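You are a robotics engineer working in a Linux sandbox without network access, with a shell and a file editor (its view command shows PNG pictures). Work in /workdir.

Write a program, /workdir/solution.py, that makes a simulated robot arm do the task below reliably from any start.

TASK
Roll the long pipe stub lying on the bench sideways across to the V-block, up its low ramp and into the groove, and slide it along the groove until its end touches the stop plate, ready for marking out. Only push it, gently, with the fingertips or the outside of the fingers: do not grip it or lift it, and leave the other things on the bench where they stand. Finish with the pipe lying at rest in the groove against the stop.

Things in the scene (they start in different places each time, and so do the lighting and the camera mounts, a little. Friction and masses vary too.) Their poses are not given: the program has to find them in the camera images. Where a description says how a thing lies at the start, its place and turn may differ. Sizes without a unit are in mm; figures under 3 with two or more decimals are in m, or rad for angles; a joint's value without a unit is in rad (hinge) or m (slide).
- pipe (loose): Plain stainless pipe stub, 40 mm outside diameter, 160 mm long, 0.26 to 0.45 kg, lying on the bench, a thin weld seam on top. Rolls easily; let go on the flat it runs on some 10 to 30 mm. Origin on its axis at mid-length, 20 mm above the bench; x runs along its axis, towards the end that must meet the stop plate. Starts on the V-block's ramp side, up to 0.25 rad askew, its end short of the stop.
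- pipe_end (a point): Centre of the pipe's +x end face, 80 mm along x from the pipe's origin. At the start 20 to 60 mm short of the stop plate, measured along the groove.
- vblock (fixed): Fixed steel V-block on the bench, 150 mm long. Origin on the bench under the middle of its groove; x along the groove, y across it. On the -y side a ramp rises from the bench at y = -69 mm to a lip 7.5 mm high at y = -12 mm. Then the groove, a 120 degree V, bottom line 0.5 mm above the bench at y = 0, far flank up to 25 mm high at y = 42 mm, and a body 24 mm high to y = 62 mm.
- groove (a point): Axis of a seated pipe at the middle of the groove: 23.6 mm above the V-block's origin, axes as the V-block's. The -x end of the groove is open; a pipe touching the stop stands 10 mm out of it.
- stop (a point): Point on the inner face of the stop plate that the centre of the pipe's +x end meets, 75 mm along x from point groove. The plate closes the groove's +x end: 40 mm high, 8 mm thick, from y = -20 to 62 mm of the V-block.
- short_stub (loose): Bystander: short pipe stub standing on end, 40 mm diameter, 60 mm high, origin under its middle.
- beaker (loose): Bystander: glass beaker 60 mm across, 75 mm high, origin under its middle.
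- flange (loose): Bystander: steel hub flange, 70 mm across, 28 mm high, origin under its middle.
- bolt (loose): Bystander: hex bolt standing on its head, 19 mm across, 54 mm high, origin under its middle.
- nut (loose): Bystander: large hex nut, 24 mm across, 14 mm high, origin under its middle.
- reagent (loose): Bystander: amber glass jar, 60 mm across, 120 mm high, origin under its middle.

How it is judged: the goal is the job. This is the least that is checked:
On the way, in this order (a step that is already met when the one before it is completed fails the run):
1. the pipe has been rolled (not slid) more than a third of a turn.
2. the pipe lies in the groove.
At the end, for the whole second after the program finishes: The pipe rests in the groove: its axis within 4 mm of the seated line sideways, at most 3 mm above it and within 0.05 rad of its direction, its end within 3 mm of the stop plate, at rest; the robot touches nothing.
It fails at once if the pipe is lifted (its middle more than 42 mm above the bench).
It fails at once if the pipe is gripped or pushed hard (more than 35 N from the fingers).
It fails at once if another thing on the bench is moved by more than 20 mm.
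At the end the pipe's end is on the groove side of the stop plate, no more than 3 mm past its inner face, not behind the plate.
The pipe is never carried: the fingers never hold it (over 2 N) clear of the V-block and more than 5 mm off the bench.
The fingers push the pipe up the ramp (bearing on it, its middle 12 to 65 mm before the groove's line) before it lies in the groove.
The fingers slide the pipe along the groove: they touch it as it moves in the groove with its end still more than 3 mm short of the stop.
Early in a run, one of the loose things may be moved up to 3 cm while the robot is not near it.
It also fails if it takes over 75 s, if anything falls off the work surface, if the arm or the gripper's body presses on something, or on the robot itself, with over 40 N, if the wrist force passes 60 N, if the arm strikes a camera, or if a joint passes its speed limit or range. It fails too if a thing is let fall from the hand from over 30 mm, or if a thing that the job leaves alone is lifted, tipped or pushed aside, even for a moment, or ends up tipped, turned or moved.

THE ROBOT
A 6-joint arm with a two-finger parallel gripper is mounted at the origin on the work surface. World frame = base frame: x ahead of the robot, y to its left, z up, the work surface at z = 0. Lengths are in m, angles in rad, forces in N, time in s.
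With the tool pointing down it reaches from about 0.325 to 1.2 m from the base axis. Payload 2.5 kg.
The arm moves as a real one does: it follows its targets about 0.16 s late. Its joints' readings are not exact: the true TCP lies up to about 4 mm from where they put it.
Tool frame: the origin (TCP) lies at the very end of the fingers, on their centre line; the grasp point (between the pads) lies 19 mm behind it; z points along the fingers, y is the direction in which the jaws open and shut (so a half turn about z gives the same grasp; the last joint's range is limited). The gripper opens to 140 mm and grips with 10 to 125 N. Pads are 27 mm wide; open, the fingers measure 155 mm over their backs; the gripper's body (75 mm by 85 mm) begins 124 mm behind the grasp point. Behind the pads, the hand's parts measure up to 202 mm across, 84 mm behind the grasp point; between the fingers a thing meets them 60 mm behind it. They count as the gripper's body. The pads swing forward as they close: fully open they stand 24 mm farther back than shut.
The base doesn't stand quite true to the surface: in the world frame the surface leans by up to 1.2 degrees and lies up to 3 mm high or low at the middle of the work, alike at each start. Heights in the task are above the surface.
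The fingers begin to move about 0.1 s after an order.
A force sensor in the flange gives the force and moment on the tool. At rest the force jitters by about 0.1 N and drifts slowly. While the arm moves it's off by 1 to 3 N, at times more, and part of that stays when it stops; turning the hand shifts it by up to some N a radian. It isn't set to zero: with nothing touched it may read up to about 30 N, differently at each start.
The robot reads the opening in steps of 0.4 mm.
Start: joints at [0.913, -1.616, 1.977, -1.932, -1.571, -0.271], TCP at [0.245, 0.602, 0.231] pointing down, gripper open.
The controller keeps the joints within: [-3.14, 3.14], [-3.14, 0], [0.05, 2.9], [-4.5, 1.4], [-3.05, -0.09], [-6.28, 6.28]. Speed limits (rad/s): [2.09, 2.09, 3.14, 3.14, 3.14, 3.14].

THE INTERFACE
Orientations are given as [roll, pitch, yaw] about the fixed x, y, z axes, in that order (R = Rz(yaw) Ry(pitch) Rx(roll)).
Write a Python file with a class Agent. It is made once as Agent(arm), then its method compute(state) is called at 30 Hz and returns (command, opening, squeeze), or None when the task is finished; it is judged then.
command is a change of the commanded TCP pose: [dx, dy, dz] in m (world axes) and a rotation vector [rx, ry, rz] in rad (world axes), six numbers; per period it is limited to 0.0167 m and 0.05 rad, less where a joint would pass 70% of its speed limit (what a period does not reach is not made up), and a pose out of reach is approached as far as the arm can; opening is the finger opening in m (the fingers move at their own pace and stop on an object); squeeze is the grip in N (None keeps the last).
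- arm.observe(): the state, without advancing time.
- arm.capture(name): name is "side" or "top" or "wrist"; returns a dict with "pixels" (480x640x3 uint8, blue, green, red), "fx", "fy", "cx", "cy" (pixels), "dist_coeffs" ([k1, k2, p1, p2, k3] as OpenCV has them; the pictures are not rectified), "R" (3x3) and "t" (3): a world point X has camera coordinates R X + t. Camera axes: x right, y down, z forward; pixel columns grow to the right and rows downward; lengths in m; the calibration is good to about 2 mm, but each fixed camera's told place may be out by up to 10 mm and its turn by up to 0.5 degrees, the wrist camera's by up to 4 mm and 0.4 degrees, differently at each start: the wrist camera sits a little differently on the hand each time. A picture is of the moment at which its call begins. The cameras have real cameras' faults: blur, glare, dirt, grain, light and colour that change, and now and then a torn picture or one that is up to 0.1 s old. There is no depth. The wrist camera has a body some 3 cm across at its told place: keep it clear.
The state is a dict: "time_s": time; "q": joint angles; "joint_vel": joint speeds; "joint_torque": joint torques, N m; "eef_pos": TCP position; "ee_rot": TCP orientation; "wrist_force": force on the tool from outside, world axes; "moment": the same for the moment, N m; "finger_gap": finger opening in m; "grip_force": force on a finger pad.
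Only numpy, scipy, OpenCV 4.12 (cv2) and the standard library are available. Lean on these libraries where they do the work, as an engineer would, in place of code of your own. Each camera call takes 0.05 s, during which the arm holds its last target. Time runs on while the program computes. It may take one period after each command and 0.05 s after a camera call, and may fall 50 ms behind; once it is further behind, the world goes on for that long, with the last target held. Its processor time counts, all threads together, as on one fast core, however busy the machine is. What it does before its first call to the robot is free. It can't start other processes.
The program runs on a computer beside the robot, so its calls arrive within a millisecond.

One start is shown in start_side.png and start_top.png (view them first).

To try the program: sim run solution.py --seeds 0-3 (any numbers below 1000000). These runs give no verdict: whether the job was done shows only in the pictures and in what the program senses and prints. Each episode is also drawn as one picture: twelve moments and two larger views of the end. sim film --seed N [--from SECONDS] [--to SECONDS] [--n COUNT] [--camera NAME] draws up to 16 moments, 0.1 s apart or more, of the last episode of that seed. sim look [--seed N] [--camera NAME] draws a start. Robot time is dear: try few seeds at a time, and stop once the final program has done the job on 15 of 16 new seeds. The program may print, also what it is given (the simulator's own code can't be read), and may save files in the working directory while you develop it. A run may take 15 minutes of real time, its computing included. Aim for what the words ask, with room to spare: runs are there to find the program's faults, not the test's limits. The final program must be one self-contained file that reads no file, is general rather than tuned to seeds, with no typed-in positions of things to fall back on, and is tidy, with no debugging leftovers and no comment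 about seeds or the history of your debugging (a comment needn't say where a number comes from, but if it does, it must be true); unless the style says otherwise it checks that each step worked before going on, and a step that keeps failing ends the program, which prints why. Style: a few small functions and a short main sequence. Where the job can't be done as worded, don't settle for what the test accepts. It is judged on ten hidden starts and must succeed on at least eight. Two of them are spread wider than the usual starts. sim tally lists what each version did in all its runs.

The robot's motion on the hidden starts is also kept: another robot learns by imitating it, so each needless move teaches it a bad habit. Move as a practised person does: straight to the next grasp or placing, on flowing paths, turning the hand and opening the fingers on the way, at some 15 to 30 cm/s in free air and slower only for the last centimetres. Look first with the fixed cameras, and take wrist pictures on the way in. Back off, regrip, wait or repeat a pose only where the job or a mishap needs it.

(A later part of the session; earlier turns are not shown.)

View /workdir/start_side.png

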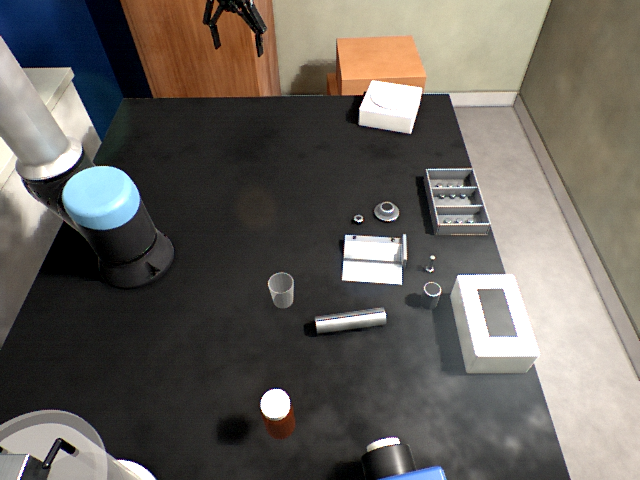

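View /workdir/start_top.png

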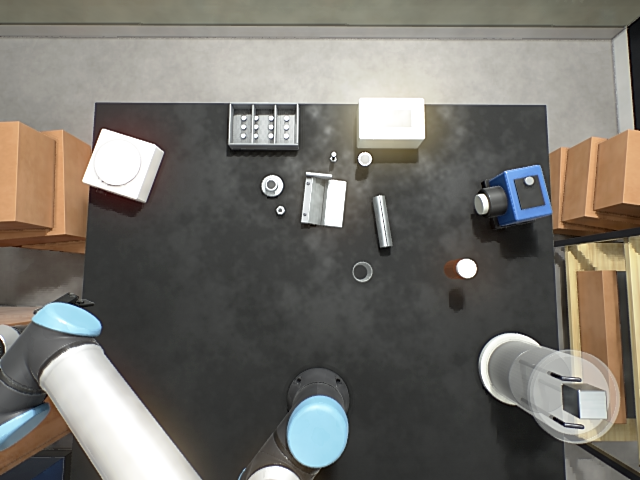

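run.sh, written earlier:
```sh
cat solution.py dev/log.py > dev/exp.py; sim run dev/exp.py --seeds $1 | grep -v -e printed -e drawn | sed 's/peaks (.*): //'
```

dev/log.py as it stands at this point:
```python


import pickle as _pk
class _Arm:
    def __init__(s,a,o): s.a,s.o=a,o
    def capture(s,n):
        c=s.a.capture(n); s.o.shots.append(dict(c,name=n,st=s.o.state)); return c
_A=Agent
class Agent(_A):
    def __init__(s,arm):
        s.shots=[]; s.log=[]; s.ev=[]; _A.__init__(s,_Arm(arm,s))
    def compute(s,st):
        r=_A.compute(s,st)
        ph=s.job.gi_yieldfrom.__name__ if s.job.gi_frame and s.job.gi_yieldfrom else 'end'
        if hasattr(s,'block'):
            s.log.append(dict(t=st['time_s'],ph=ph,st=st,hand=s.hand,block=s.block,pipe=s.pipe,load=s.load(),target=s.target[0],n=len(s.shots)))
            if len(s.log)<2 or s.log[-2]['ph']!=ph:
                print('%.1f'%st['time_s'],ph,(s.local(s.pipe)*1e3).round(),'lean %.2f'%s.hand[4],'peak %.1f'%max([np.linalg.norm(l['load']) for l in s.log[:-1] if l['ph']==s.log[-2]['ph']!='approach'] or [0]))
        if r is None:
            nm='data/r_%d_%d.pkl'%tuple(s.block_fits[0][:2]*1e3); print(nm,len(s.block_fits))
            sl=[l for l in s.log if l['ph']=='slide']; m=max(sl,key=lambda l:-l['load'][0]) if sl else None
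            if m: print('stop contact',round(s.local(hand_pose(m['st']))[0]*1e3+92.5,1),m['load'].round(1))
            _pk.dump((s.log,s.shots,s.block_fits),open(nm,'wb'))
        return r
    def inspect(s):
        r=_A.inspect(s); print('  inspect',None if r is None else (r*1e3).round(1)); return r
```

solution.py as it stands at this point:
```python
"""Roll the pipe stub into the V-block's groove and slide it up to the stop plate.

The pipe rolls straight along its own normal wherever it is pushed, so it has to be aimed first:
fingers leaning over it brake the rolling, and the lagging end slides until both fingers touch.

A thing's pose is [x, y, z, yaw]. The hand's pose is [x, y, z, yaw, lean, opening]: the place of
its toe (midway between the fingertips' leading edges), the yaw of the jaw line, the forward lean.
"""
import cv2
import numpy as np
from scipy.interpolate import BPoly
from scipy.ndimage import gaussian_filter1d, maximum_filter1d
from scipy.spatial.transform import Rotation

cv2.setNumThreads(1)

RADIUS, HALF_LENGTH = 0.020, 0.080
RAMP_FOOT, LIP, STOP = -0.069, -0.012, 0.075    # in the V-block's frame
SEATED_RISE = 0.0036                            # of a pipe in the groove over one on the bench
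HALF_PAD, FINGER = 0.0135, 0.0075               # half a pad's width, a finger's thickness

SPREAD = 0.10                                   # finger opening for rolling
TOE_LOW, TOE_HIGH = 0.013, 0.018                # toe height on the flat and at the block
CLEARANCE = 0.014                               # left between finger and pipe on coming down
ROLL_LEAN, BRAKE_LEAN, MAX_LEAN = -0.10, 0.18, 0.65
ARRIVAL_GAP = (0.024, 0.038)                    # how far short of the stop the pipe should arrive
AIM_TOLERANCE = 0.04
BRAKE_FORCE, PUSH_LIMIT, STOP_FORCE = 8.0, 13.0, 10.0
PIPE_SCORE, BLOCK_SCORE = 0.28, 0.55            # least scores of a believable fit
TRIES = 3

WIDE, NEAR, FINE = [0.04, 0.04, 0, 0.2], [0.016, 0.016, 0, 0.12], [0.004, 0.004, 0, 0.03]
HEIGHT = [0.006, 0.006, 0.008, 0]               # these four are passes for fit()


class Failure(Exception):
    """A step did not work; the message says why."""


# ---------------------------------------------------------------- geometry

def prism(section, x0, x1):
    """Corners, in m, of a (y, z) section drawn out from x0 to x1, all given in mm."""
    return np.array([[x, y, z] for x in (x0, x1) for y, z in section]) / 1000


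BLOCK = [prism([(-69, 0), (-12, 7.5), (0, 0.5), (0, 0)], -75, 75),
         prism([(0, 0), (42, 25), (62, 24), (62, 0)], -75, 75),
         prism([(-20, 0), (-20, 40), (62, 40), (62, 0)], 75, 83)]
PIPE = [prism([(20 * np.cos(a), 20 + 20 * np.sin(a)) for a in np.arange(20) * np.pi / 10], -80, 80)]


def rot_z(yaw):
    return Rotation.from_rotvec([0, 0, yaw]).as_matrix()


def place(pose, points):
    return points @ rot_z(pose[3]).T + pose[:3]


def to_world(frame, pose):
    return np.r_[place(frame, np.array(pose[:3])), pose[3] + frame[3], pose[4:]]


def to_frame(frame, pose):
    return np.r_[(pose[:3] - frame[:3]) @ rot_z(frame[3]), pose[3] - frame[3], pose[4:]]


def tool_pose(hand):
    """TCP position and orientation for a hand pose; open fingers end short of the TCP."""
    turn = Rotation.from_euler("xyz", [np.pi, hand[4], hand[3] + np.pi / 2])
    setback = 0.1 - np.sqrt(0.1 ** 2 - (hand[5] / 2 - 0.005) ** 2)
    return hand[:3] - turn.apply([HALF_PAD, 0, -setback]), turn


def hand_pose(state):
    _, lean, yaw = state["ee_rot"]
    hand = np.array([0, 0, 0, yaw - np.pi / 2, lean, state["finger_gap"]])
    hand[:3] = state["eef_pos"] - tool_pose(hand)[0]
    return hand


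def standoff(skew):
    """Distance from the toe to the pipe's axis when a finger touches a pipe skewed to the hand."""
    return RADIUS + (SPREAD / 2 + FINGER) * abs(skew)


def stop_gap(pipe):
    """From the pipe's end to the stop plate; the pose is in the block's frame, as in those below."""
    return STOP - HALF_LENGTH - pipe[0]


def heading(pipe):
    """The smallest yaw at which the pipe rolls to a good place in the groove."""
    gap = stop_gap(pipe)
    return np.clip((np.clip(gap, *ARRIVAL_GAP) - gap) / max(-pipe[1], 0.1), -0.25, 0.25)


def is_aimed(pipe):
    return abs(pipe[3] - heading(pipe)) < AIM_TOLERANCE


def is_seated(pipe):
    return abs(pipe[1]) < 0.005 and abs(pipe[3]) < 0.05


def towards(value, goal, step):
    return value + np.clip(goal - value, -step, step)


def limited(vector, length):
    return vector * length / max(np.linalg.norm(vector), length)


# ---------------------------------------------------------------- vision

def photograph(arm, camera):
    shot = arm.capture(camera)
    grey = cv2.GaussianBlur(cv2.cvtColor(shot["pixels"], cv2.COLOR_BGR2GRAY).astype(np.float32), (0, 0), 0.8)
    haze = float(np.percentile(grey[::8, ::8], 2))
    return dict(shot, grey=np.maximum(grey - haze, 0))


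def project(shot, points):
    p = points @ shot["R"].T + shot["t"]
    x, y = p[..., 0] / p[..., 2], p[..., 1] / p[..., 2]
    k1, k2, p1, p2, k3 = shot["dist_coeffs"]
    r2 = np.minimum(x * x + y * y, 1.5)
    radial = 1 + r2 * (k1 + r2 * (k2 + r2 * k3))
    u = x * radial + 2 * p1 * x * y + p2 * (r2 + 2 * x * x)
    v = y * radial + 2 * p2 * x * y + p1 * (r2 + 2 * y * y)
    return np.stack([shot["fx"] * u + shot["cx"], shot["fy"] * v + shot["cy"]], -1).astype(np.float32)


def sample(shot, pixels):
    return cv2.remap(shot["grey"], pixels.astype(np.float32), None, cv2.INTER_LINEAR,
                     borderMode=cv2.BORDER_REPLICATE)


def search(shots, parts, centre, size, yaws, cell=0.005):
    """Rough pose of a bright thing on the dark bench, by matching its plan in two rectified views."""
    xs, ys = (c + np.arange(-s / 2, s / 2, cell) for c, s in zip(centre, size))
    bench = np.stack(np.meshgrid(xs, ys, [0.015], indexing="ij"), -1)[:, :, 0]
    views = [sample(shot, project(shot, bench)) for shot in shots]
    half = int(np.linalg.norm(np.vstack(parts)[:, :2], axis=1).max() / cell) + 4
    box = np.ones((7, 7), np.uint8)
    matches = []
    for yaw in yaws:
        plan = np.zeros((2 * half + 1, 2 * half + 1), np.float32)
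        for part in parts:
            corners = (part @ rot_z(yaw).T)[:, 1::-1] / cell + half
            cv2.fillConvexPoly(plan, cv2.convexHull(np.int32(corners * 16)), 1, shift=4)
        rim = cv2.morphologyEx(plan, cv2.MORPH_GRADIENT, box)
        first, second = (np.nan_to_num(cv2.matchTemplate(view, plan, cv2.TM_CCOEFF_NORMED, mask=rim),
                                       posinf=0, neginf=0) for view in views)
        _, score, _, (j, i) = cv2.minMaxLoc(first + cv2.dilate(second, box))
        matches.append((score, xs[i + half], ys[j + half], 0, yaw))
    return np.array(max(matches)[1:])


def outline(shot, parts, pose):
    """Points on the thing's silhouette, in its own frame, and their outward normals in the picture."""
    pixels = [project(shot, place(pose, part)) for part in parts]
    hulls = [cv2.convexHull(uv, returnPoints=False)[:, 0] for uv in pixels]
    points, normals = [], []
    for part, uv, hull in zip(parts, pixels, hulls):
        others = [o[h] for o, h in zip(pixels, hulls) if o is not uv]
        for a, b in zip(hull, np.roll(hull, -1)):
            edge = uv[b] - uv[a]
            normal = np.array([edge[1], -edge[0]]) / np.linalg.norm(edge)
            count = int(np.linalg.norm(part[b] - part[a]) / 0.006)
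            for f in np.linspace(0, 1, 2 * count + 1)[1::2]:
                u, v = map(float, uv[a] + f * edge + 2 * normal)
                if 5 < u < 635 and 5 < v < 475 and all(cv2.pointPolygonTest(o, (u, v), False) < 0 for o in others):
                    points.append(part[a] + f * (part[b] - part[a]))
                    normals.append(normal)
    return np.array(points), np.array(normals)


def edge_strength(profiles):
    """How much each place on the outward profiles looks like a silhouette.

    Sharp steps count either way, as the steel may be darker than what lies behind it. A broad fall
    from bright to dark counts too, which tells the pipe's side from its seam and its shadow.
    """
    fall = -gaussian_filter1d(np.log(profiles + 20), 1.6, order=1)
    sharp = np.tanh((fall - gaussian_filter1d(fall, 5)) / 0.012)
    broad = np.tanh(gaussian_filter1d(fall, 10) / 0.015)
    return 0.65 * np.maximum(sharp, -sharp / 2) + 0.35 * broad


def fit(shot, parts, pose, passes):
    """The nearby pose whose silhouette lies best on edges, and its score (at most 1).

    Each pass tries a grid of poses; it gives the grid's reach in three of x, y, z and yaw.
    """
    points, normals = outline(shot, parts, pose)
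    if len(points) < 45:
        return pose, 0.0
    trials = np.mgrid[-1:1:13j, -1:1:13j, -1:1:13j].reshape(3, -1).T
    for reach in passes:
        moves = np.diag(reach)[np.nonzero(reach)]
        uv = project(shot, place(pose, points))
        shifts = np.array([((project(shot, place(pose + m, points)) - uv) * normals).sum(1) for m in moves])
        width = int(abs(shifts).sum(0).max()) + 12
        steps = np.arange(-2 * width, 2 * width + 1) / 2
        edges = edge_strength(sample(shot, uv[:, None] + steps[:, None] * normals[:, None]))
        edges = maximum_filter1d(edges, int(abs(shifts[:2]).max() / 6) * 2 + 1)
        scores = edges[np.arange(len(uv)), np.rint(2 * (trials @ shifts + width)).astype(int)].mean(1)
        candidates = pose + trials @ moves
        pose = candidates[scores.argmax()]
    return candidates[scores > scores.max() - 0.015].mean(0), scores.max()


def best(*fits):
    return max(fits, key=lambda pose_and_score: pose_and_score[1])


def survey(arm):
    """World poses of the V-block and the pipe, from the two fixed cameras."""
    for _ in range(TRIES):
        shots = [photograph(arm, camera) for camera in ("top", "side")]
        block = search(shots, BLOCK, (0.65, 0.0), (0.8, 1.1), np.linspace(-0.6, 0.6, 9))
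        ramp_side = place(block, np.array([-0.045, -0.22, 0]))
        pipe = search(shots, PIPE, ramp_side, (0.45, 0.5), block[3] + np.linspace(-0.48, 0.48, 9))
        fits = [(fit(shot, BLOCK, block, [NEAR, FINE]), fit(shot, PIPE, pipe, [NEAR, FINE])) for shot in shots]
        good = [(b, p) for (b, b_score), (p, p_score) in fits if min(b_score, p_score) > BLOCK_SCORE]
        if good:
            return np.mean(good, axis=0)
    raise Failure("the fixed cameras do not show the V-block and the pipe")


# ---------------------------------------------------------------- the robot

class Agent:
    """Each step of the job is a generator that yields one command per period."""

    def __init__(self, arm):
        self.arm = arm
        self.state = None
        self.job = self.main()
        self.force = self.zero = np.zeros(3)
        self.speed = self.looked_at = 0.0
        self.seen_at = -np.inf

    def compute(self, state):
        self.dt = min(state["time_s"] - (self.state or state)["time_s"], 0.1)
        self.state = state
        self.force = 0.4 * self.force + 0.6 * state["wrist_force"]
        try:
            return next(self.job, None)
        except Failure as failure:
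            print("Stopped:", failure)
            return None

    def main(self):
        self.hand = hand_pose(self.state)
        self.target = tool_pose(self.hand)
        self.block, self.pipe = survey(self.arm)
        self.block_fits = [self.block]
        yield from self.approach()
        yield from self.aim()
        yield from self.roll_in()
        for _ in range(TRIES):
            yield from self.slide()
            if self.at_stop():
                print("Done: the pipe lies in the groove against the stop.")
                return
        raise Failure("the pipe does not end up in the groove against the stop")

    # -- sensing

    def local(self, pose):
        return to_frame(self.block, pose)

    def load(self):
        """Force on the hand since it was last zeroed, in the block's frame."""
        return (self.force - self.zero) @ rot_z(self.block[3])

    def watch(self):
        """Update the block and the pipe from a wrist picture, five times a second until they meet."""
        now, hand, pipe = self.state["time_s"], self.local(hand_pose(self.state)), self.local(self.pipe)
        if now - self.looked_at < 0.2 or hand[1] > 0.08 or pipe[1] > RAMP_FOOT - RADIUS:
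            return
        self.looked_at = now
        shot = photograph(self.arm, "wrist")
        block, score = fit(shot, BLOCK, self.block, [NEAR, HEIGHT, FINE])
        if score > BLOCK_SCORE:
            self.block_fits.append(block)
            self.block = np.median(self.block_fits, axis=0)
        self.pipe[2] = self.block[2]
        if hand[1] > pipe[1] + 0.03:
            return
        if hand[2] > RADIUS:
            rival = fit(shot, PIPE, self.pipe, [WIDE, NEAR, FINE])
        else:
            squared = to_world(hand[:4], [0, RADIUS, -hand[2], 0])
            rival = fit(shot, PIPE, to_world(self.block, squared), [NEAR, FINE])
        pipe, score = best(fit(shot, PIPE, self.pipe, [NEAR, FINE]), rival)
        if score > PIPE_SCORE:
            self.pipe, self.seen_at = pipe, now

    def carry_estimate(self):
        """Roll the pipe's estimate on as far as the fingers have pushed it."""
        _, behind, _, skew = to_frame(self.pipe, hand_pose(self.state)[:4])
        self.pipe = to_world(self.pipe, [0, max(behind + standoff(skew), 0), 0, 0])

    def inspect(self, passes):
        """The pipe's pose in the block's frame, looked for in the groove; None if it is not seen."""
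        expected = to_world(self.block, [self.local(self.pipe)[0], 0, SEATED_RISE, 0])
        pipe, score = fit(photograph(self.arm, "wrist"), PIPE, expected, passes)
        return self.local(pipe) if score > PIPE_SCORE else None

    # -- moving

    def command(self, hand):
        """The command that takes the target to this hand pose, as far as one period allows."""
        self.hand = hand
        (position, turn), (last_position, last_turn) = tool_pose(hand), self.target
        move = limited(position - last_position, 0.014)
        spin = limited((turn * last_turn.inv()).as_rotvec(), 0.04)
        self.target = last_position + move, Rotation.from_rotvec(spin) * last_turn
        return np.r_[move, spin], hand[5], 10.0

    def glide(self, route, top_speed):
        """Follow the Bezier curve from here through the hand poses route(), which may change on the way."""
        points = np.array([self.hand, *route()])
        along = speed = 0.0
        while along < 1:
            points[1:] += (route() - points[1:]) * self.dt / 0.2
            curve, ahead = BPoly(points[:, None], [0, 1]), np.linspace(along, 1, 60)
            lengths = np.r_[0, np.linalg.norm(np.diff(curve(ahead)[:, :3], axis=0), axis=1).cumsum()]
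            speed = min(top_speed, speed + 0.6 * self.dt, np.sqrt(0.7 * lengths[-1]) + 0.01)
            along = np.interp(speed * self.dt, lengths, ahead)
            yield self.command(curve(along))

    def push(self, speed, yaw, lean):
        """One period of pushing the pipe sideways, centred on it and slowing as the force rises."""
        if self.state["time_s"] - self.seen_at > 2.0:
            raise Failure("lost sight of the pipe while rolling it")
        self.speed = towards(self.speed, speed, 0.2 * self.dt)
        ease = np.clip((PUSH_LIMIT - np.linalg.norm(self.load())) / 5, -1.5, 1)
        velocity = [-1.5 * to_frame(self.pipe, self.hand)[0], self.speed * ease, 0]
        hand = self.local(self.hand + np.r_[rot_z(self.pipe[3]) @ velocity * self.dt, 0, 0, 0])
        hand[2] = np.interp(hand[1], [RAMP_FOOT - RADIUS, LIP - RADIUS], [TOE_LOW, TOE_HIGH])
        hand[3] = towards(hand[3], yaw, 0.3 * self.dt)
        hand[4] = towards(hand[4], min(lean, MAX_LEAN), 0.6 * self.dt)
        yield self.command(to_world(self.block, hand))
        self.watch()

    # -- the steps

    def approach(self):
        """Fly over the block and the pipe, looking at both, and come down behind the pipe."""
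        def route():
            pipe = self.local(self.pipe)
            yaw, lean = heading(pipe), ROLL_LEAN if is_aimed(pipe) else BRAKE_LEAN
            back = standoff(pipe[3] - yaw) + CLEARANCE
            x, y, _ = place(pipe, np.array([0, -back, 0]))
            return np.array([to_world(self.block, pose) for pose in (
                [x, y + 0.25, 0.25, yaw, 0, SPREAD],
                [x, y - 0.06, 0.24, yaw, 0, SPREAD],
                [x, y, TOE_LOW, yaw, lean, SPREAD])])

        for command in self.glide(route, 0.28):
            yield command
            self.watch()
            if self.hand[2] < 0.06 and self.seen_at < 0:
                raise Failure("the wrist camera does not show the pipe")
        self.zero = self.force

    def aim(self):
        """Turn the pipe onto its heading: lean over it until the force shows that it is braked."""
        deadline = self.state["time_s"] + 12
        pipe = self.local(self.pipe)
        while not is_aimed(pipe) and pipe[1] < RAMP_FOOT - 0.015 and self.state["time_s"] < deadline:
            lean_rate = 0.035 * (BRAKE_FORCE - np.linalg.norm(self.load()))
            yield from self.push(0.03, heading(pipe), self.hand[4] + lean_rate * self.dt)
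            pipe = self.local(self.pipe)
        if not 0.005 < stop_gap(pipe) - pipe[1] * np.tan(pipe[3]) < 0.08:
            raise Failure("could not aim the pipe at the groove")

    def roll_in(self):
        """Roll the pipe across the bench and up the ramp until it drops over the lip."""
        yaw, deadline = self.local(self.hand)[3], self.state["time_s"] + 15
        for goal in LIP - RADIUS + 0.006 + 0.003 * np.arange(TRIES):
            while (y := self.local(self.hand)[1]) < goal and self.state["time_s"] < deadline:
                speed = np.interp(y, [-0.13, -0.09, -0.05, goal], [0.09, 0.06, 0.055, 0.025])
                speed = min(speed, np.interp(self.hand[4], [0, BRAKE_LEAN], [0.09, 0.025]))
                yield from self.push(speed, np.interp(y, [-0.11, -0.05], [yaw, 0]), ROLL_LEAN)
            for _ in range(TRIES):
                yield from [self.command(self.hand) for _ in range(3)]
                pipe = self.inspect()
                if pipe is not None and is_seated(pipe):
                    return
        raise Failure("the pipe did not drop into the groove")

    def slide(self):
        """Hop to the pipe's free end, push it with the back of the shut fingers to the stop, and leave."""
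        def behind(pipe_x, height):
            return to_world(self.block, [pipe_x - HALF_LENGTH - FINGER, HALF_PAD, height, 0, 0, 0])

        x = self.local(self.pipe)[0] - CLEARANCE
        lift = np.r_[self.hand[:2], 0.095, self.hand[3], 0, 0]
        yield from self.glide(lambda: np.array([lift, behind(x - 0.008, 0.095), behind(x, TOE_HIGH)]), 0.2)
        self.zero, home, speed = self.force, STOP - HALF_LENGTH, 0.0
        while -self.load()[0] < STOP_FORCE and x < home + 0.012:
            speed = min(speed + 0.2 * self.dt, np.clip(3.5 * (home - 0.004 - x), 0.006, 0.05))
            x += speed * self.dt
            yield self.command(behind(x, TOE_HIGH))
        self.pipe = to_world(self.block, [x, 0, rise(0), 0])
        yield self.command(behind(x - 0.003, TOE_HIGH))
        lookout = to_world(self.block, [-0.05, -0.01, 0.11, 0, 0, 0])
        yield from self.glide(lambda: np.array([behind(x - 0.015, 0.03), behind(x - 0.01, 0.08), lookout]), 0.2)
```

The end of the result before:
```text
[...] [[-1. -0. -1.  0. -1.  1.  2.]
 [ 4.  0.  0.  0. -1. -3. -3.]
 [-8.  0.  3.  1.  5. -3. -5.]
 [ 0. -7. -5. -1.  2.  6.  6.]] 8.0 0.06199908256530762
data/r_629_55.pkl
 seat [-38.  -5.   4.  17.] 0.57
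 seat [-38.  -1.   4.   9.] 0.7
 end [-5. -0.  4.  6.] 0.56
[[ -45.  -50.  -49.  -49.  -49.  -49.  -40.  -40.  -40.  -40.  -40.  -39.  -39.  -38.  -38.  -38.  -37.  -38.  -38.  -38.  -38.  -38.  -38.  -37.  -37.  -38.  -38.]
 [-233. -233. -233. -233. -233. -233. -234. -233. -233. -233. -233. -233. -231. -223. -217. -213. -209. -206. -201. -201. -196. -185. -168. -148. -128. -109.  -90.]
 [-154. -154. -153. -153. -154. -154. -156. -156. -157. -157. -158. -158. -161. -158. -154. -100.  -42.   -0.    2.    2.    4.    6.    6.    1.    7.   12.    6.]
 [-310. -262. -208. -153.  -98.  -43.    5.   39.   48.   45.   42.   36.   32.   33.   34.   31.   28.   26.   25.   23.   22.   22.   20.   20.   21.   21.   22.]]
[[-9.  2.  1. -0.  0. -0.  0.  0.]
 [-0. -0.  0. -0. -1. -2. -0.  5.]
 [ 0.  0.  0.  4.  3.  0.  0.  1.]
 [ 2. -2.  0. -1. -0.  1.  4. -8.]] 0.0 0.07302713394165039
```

```bash
cd /workdir; python3 - <<'E'
s=open('solution.py').read()
s=s.replace("TOE_LOW, TOE_HIGH = 0.013, 0.018 ","TOE_LOW, TOE_HIGH = 0.011, 0.016 ")
s=s.replace("SEATED_RISE = ","FLAT_END = RAMP_FOOT - RADIUS                   # a pipe beyond this overhangs the ramp\nHOME = STOP - HALF_LENGTH                       # x of a pipe that touches the stop\nSEATED_RISE = ",1)
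a=s.index("def stop_gap"); b=s.index("def towards")
s=s[:a]+'''def heading(pipe):
    """The smallest yaw at which the pipe (in the block's frame) rolls to a good place in the groove."""
    gap = HOME - pipe[0]
    return np.clip((np.clip(gap, *ARRIVAL_GAP) - gap) / max(-pipe[1], 0.1), -0.25, 0.25)


def arrival_gap(pipe):
    """How far short of the stop the pipe would reach the groove if it rolled straight on."""
    return HOME - pipe[0] - pipe[1] * np.tan(pipe[3])


def is_aimed(pipe):
    return abs(pipe[3] - heading(pipe)) < AIM_TOLERANCE


def is_seated(pipe):
    return abs(pipe[1]) < 0.005 and abs(pipe[3]) < 0.05


'''+s[b:]
a=s.index("    def main("); b=s.index("    # -- sensing")
s=s[:a]+'''    def main(self):
        self.hand = hand_pose(self.state)
        self.target = tool_pose(self.hand)
        self.block, self.pipe = survey(self.arm)
        self.block_fits = [self.block]
        yield from self.approach()
        yield from self.aim()
        yield from self.roll_across()
        yield from self.roll_in()
        for _ in range(TRIES):
            yield from self.slide()
            if self.is_home():
                print("Done: the pipe lies in the groove against the stop.")
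                return
        raise Failure("the pipe does not end up in the groove against the stop")

'''+s[b:]
s=s.replace("pipe[1] > RAMP_FOOT - RADIUS:","pipe[1] > FLAT_END:")
s=s.replace('''            self.pipe, self.seen_at = pipe, now
''','''            self.pipe, self.seen_at = pipe, now
        elif hand[2] < 0.09 and now - self.seen_at > 2.0:
            raise Failure("the wrist camera does not show the pipe")
''')
a=s.index("    def carry_estimate"); b=s.index("    # -- moving")
s=s[:a]+'''    def seated_pipe(self):
        """The pipe's pose in the block's frame if a wrist picture shows it in the groove, else None."""
        expected = to_world(self.block, [self.local(self.pipe)[0], 0, SEATED_RISE, 0])
        pipe, score = fit(photograph(self.arm, "wrist"), PIPE, expected, [NEAR, FINE])
        return self.local(pipe) if score > PIPE_SCORE and is_seated(self.local(pipe)) else None

    def is_home(self):
        """Whether the pipe was felt to halt at the stop and is still seen there."""
        seen = (self.seated_pipe() for _ in range(2 * TRIES))
        return self.local(self.pipe)[0] > HOME - 0.008 and any(p is not None and p[0] > HOME - 0.006 for p in seen)

'''+s[b:]
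a=s.index("    def push("); b=s.index("    # -- the steps")
s=s[:a]+'''    def push(self, speed, yaw, lean):
        """One period of pushing the pipe sideways, centred on it and slowing as the force rises."""
        if self.state["time_s"] > TIME_LIMIT:
            raise Failure("the pipe is stuck")
        self.speed = towards(self.speed, speed, 0.2 * self.dt)
        ease = np.clip((PUSH_LIMIT - np.linalg.norm(self.load())) / 5, -1.5, 1)
        velocity = [-1.5 * to_frame(self.pipe, self.hand)[0], self.speed * ease, 0]
        hand = self.local(self.hand + np.r_[rot_z(self.pipe[3]) @ velocity * self.dt, 0, 0, 0])
        height = np.interp(hand[1], [FLAT_END, LIP - RADIUS], [TOE_LOW, TOE_HIGH])
        hand[2:5] = towards(hand[2:5], [height, yaw, min(lean, MAX_LEAN)], np.array([0.01, 0.3, 0.6]) * self.dt)
        yield self.command(to_world(self.block, hand))
        _, behind, _, skew = to_frame(self.pipe, hand_pose(self.state)[:4])
        self.pipe = to_world(self.pipe, [0, max(behind + standoff(skew), 0), 0, 0])
        self.watch()

    def roll(self, yaw):
        """One period of free rolling: slow while the hand still leans, and slower towards the lip."""
        _, y, _, _, lean, _ = self.local(self.hand)
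        speed = min(np.interp(y, [-0.13, -0.09, -0.05, -0.025], [0.09, 0.06, 0.055, 0.025]),
                    np.interp(lean, [0, BRAKE_LEAN], [0.09, 0.025]))
        yield from self.push(speed, yaw, ROLL_LEAN)

'''+s[b:]
s=s.replace('''            if self.hand[2] < 0.06 and self.seen_at < 0:
                raise Failure("the wrist camera does not show the pipe")
''','')
s=s.replace("TRIES = 3\n","TRIES, TIME_LIMIT = 3, 45.0\n")
a=s.index("    def aim(")
s=s[:a]+'''    def aim(self):
        """Turn the pipe onto its heading: lean over it until the force shows that it is braked."""
        while not is_aimed(pipe := self.local(self.pipe)) and pipe[1] < FLAT_END:
            lean_rate = 0.035 * (BRAKE_FORCE - np.linalg.norm(self.load()))
            yield from self.push(0.03, heading(pipe), self.hand[4] + lean_rate * self.dt)
        if not 0.004 < arrival_gap(pipe) < 0.08:
            raise Failure("could not aim the pipe at the groove")

    def roll_across(self):
        """Roll the pipe to the ramp, aiming it again if it strays."""
        while (pipe := self.local(self.pipe))[1] < FLAT_END:
            if not 0.008 < arrival_gap(pipe) < 0.06:
                yield from self.aim()
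            yield from self.roll(heading(pipe))

    def roll_in(self):
        """Roll the pipe up the ramp until it drops over the lip; push a little further if it stays."""
        for goal in LIP - RADIUS + 0.007 + 0.003 * np.arange(TRIES):
            while self.local(self.hand)[1] < goal:
                yield from self.roll(0)
                if self.local(self.hand)[1] > LIP - RADIUS and np.linalg.norm(self.load()) > PUSH_LIMIT - 2:
                    break
            for _ in range(TRIES):
                for _ in range(3):
                    yield self.command(self.hand)
                if (seen := self.seated_pipe()) is not None:
                    self.pipe = to_world(self.block, np.r_[min(seen[0], self.local(self.pipe)[0]), seen[1:]])
                    return
        raise Failure("the pipe did not drop into the groove")

    def slide(self):
        """Hop to the pipe's free end, push it to the stop with the back of the shut fingers, and rise."""
        def behind(pipe_x, height=TOE_HIGH):
            return to_world(self.block, [pipe_x - HALF_LENGTH - FINGER, HALF_PAD, height, 0, 0, 0])

        x, speed = self.local(self.pipe)[0] - CLEARANCE, 0.0
        above = behind(x - 0.008, 0.095)
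        yield from self.glide(lambda: [np.r_[self.hand[:2] * 0 + start[:2], above[2:]], above, behind(x)], 0.2)
        self.zero = self.force
        while -self.load()[0] < STOP_FORCE:
            if x > HOME + 0.012:
                raise Failure("the pipe was not felt to meet the stop")
            speed = min(speed + 0.2 * self.dt, np.clip(3.5 * (HOME - 0.004 - x), 0.006, 0.05))
            x += speed * self.dt
            yield self.command(behind(x))
        self.pipe = to_world(self.block, [x, 0, SEATED_RISE, 0])
        yield self.command(behind(x - 0.003))
        lookout = to_world(self.block, [-0.06, -0.01, 0.10, 0, 0, 0])
        yield from self.glide(lambda: [behind(x - 0.015, 0.03), behind(x - 0.01, 0.08), lookout], 0.2)
'''
s=s.replace('''        above = behind(x - 0.008, 0.095)
        yield from self.glide(lambda: [np.r_[self.hand[:2] * 0 + start[:2], above[2:]], above, behind(x)], 0.2)
''','''        above = behind(x - 0.008, 0.095)
        hop = [np.r_[self.hand[:2], above[2:]], above, behind(x)]
        yield from self.glide(lambda: hop, 0.2)
''')
open('solution.py','w').write(s)
s=open('dev/log.py').read()
s=s[:s.index("    def inspect")]+'''    def seated_pipe(s):
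        r=_A.seated_pipe(s); print('  seat',None if r is None else (r*1e3).round(1)); return r
'''
s=s.replace("len(s.block_fits))","len(s.block_fits),'z %.1f'%(s.block[2]*1e3),'desync',((s.target[0]-st['eef_pos'])*1e3).round())")
open('dev/log.py','w').write(s)
E
rm data/r_*; sh dev/run.sh 0,2,6,7,8,11
```

```text
seed 0: ran (14.11 s, 0.06 s of it while the program computed)
  {'wrist_N': 16.52, 'joint_speed': 0.29}
    0.0 approach [ -31. -180.    0.  127.] lean 0.00 peak 0.0
    3.7 aim [ -34. -180.    0.  123.] lean 0.20 peak 0.0
    5.0 roll_across [ -34. -168.    0.   35.] lean 0.32 peak 11.2
    6.5 roll_in [-33. -88.  -0.   4.] lean -0.10 peak 14.0
      seat [-30.4  -0.2   3.6   0.9]
    8.0 slide [-33.  -0.   4.   1.] lean -0.10 peak 7.1
      seat [-0.5 -1.3  3.6  5.6]
    Done: the pipe lies in the groove against the stop.
    12.8 end [-2.  0.  4.  0.] lean 0.00 peak 15.2
    data/r_600_173.pkl 6 z 9.3 desync [ 7. -6.  6.]
    stop contact 1.3 [-12.3   0.7   8.9]
seed 2: ran (14.55 s)
  {'wrist_N': 14.28, 'joint_speed': 0.36}
    0.0 approach [ -41. -199.    0. -240.] lean 0.00 peak 0.0
    3.6 aim [ -40. -198.   -0. -216.] lean 0.19 peak 0.0
    5.6 roll_across [ -35. -179.    0.  -17.] lean 0.47 peak 10.3
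    7.2 roll_in [-35. -88.   0.  -6.] lean -0.10 peak 11.3
      seat None
      seat [-34.2  -1.6   3.6  -8.9]
    8.9 slide [-35.  -2.   4.  -9.] lean -0.10 peak 3.8
      seat [-5.9 -0.8  3.6 -6. ]
    Done: the pipe lies in the groove against the stop.
    13.2 end [-5.  0.  4.  0.] lean 0.00 peak 13.8
    data/r_521_181.pkl 8 z 4.7 desync [ 6. -5.  4.]
    stop contact -1.8 [-11.6   0.7   7.5]
seed 6: ran (14.65 s, 0.05 s of it while the program computed)
  {'wrist_N': 14.92, 'joint_speed': 0.28}
    0.0 approach [ -28. -208.    0.  -87.] lean -0.00 peak 0.0
    4.3 aim [ -28. -205.    0.  -88.] lean 0.19 peak 0.0
    5.7 roll_across [ -25. -183.    0.   -7.] lean 0.43 peak 6.9
    7.5 roll_in [-29. -83.  -0.   6.] lean -0.10 peak 10.1
      seat [-29.1   1.8   3.6   1.9]
    9.0 slide [-29.   2.   4.   2.] lean -0.10 peak 3.7
      seat [-4.5  0.7  3.6  3. ]
    Done: the pipe lies in the groove against the stop.
    13.3 end [-4.  0.  4.  0.] lean 0.00 peak 15.4
    data/r_619_48.pkl 8 z 6.3 desync [ 8. -5.  6.]
    stop contact -0.4 [-12.4  -0.8   9.1]
seed 7: ran (14.95 s, 0.05 s of it while the program computed)
  {'wrist_N': 14.41, 'joint_speed': 0.29}
    0.0 approach [ -51. -184.    0.  164.] lean -0.00 peak 0.0
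    4.0 aim [ -50. -181.    0.  158.] lean 0.20 peak 0.0
    5.6 roll_across [ -49. -165.    0.  -21.] lean 0.30 peak 10.4
    7.1 roll_in [-47. -87.   0. -49.] lean -0.10 peak 13.8
      seat None
      seat [-44.9   0.    3.6  -4.3]
    8.8 slide [-45.   0.   4.  -4.] lean -0.10 peak 5.3
      seat [-5.   0.3  3.6 -0.5]
    Done: the pipe lies in the groove against the stop.
    13.6 end [-3. -0.  4.  0.] lean 0.00 peak 14.5
    data/r_598_108.pkl 7 z 6.0 desync [ 8. -6.  6.]
    stop contact 0.8 [-11.6  -0.9   8.6]
seed 8: ran (14.92 s)
  {'wrist_N': 16.6, 'joint_speed': 0.3}
    0.0 approach [ -32. -231.    0.  -65.] lean -0.00 peak 0.0
    4.1 aim [ -31. -229.    0.  -65.] lean 0.19 peak 0.0
    5.3 roll_across [ -35. -216.    0.   -9.] lean 0.32 peak 13.4
    7.3 roll_in [-31. -87.  -0.  -3.] lean -0.10 peak 13.4
      seat None
      seat [-31.3   0.8   3.6   2.3]
    9.0 slide [-31.   1.   4.   2.] lean -0.10 peak 4.1
      seat [-5.1  1.1  3.6 -2.1]
    Done: the pipe lies in the groove against the stop.
    13.6 end [-3.  0.  4.  0.] lean 0.00 peak 16.4
    data/r_545_73.pkl 8 z 6.0 desync [ 9. -4.  6.]
    stop contact 0.7 [-12.8  -0.4  10.2]
seed 11: ran (14.19 s, 0.06 s of it while the program computed)
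  {'wrist_N': 15.9, 'joint_speed': 0.34}
    0.0 approach [ -55. -178.    0. -162.] lean -0.00 peak 0.0
    3.9 aim [ -55. -177.    0. -184.] lean 0.18 peak 0.0
    5.1 roll_across [ -55. -170.    0. -109.] lean 0.32 peak 11.5
    6.7 roll_in [-49. -83.   0. -60.] lean -0.10 peak 13.4
      seat None
      seat [-47.1   3.2   3.6   3.3]
    8.3 slide [-47.   3.   4.   3.] lean -0.10 peak 5.5
      seat [-4.6 -0.4  3.6 -2.2]
    Done: the pipe lies in the groove against the stop.
    12.8 end [-5. -0.  4.  0.] lean 0.00 peak 16.2
    data/r_563_59.pkl 8 z 2.3 desync [ 6. -5.  4.]
    stop contact -1.7 [-12.1   0.1  10.5]
6 run
```

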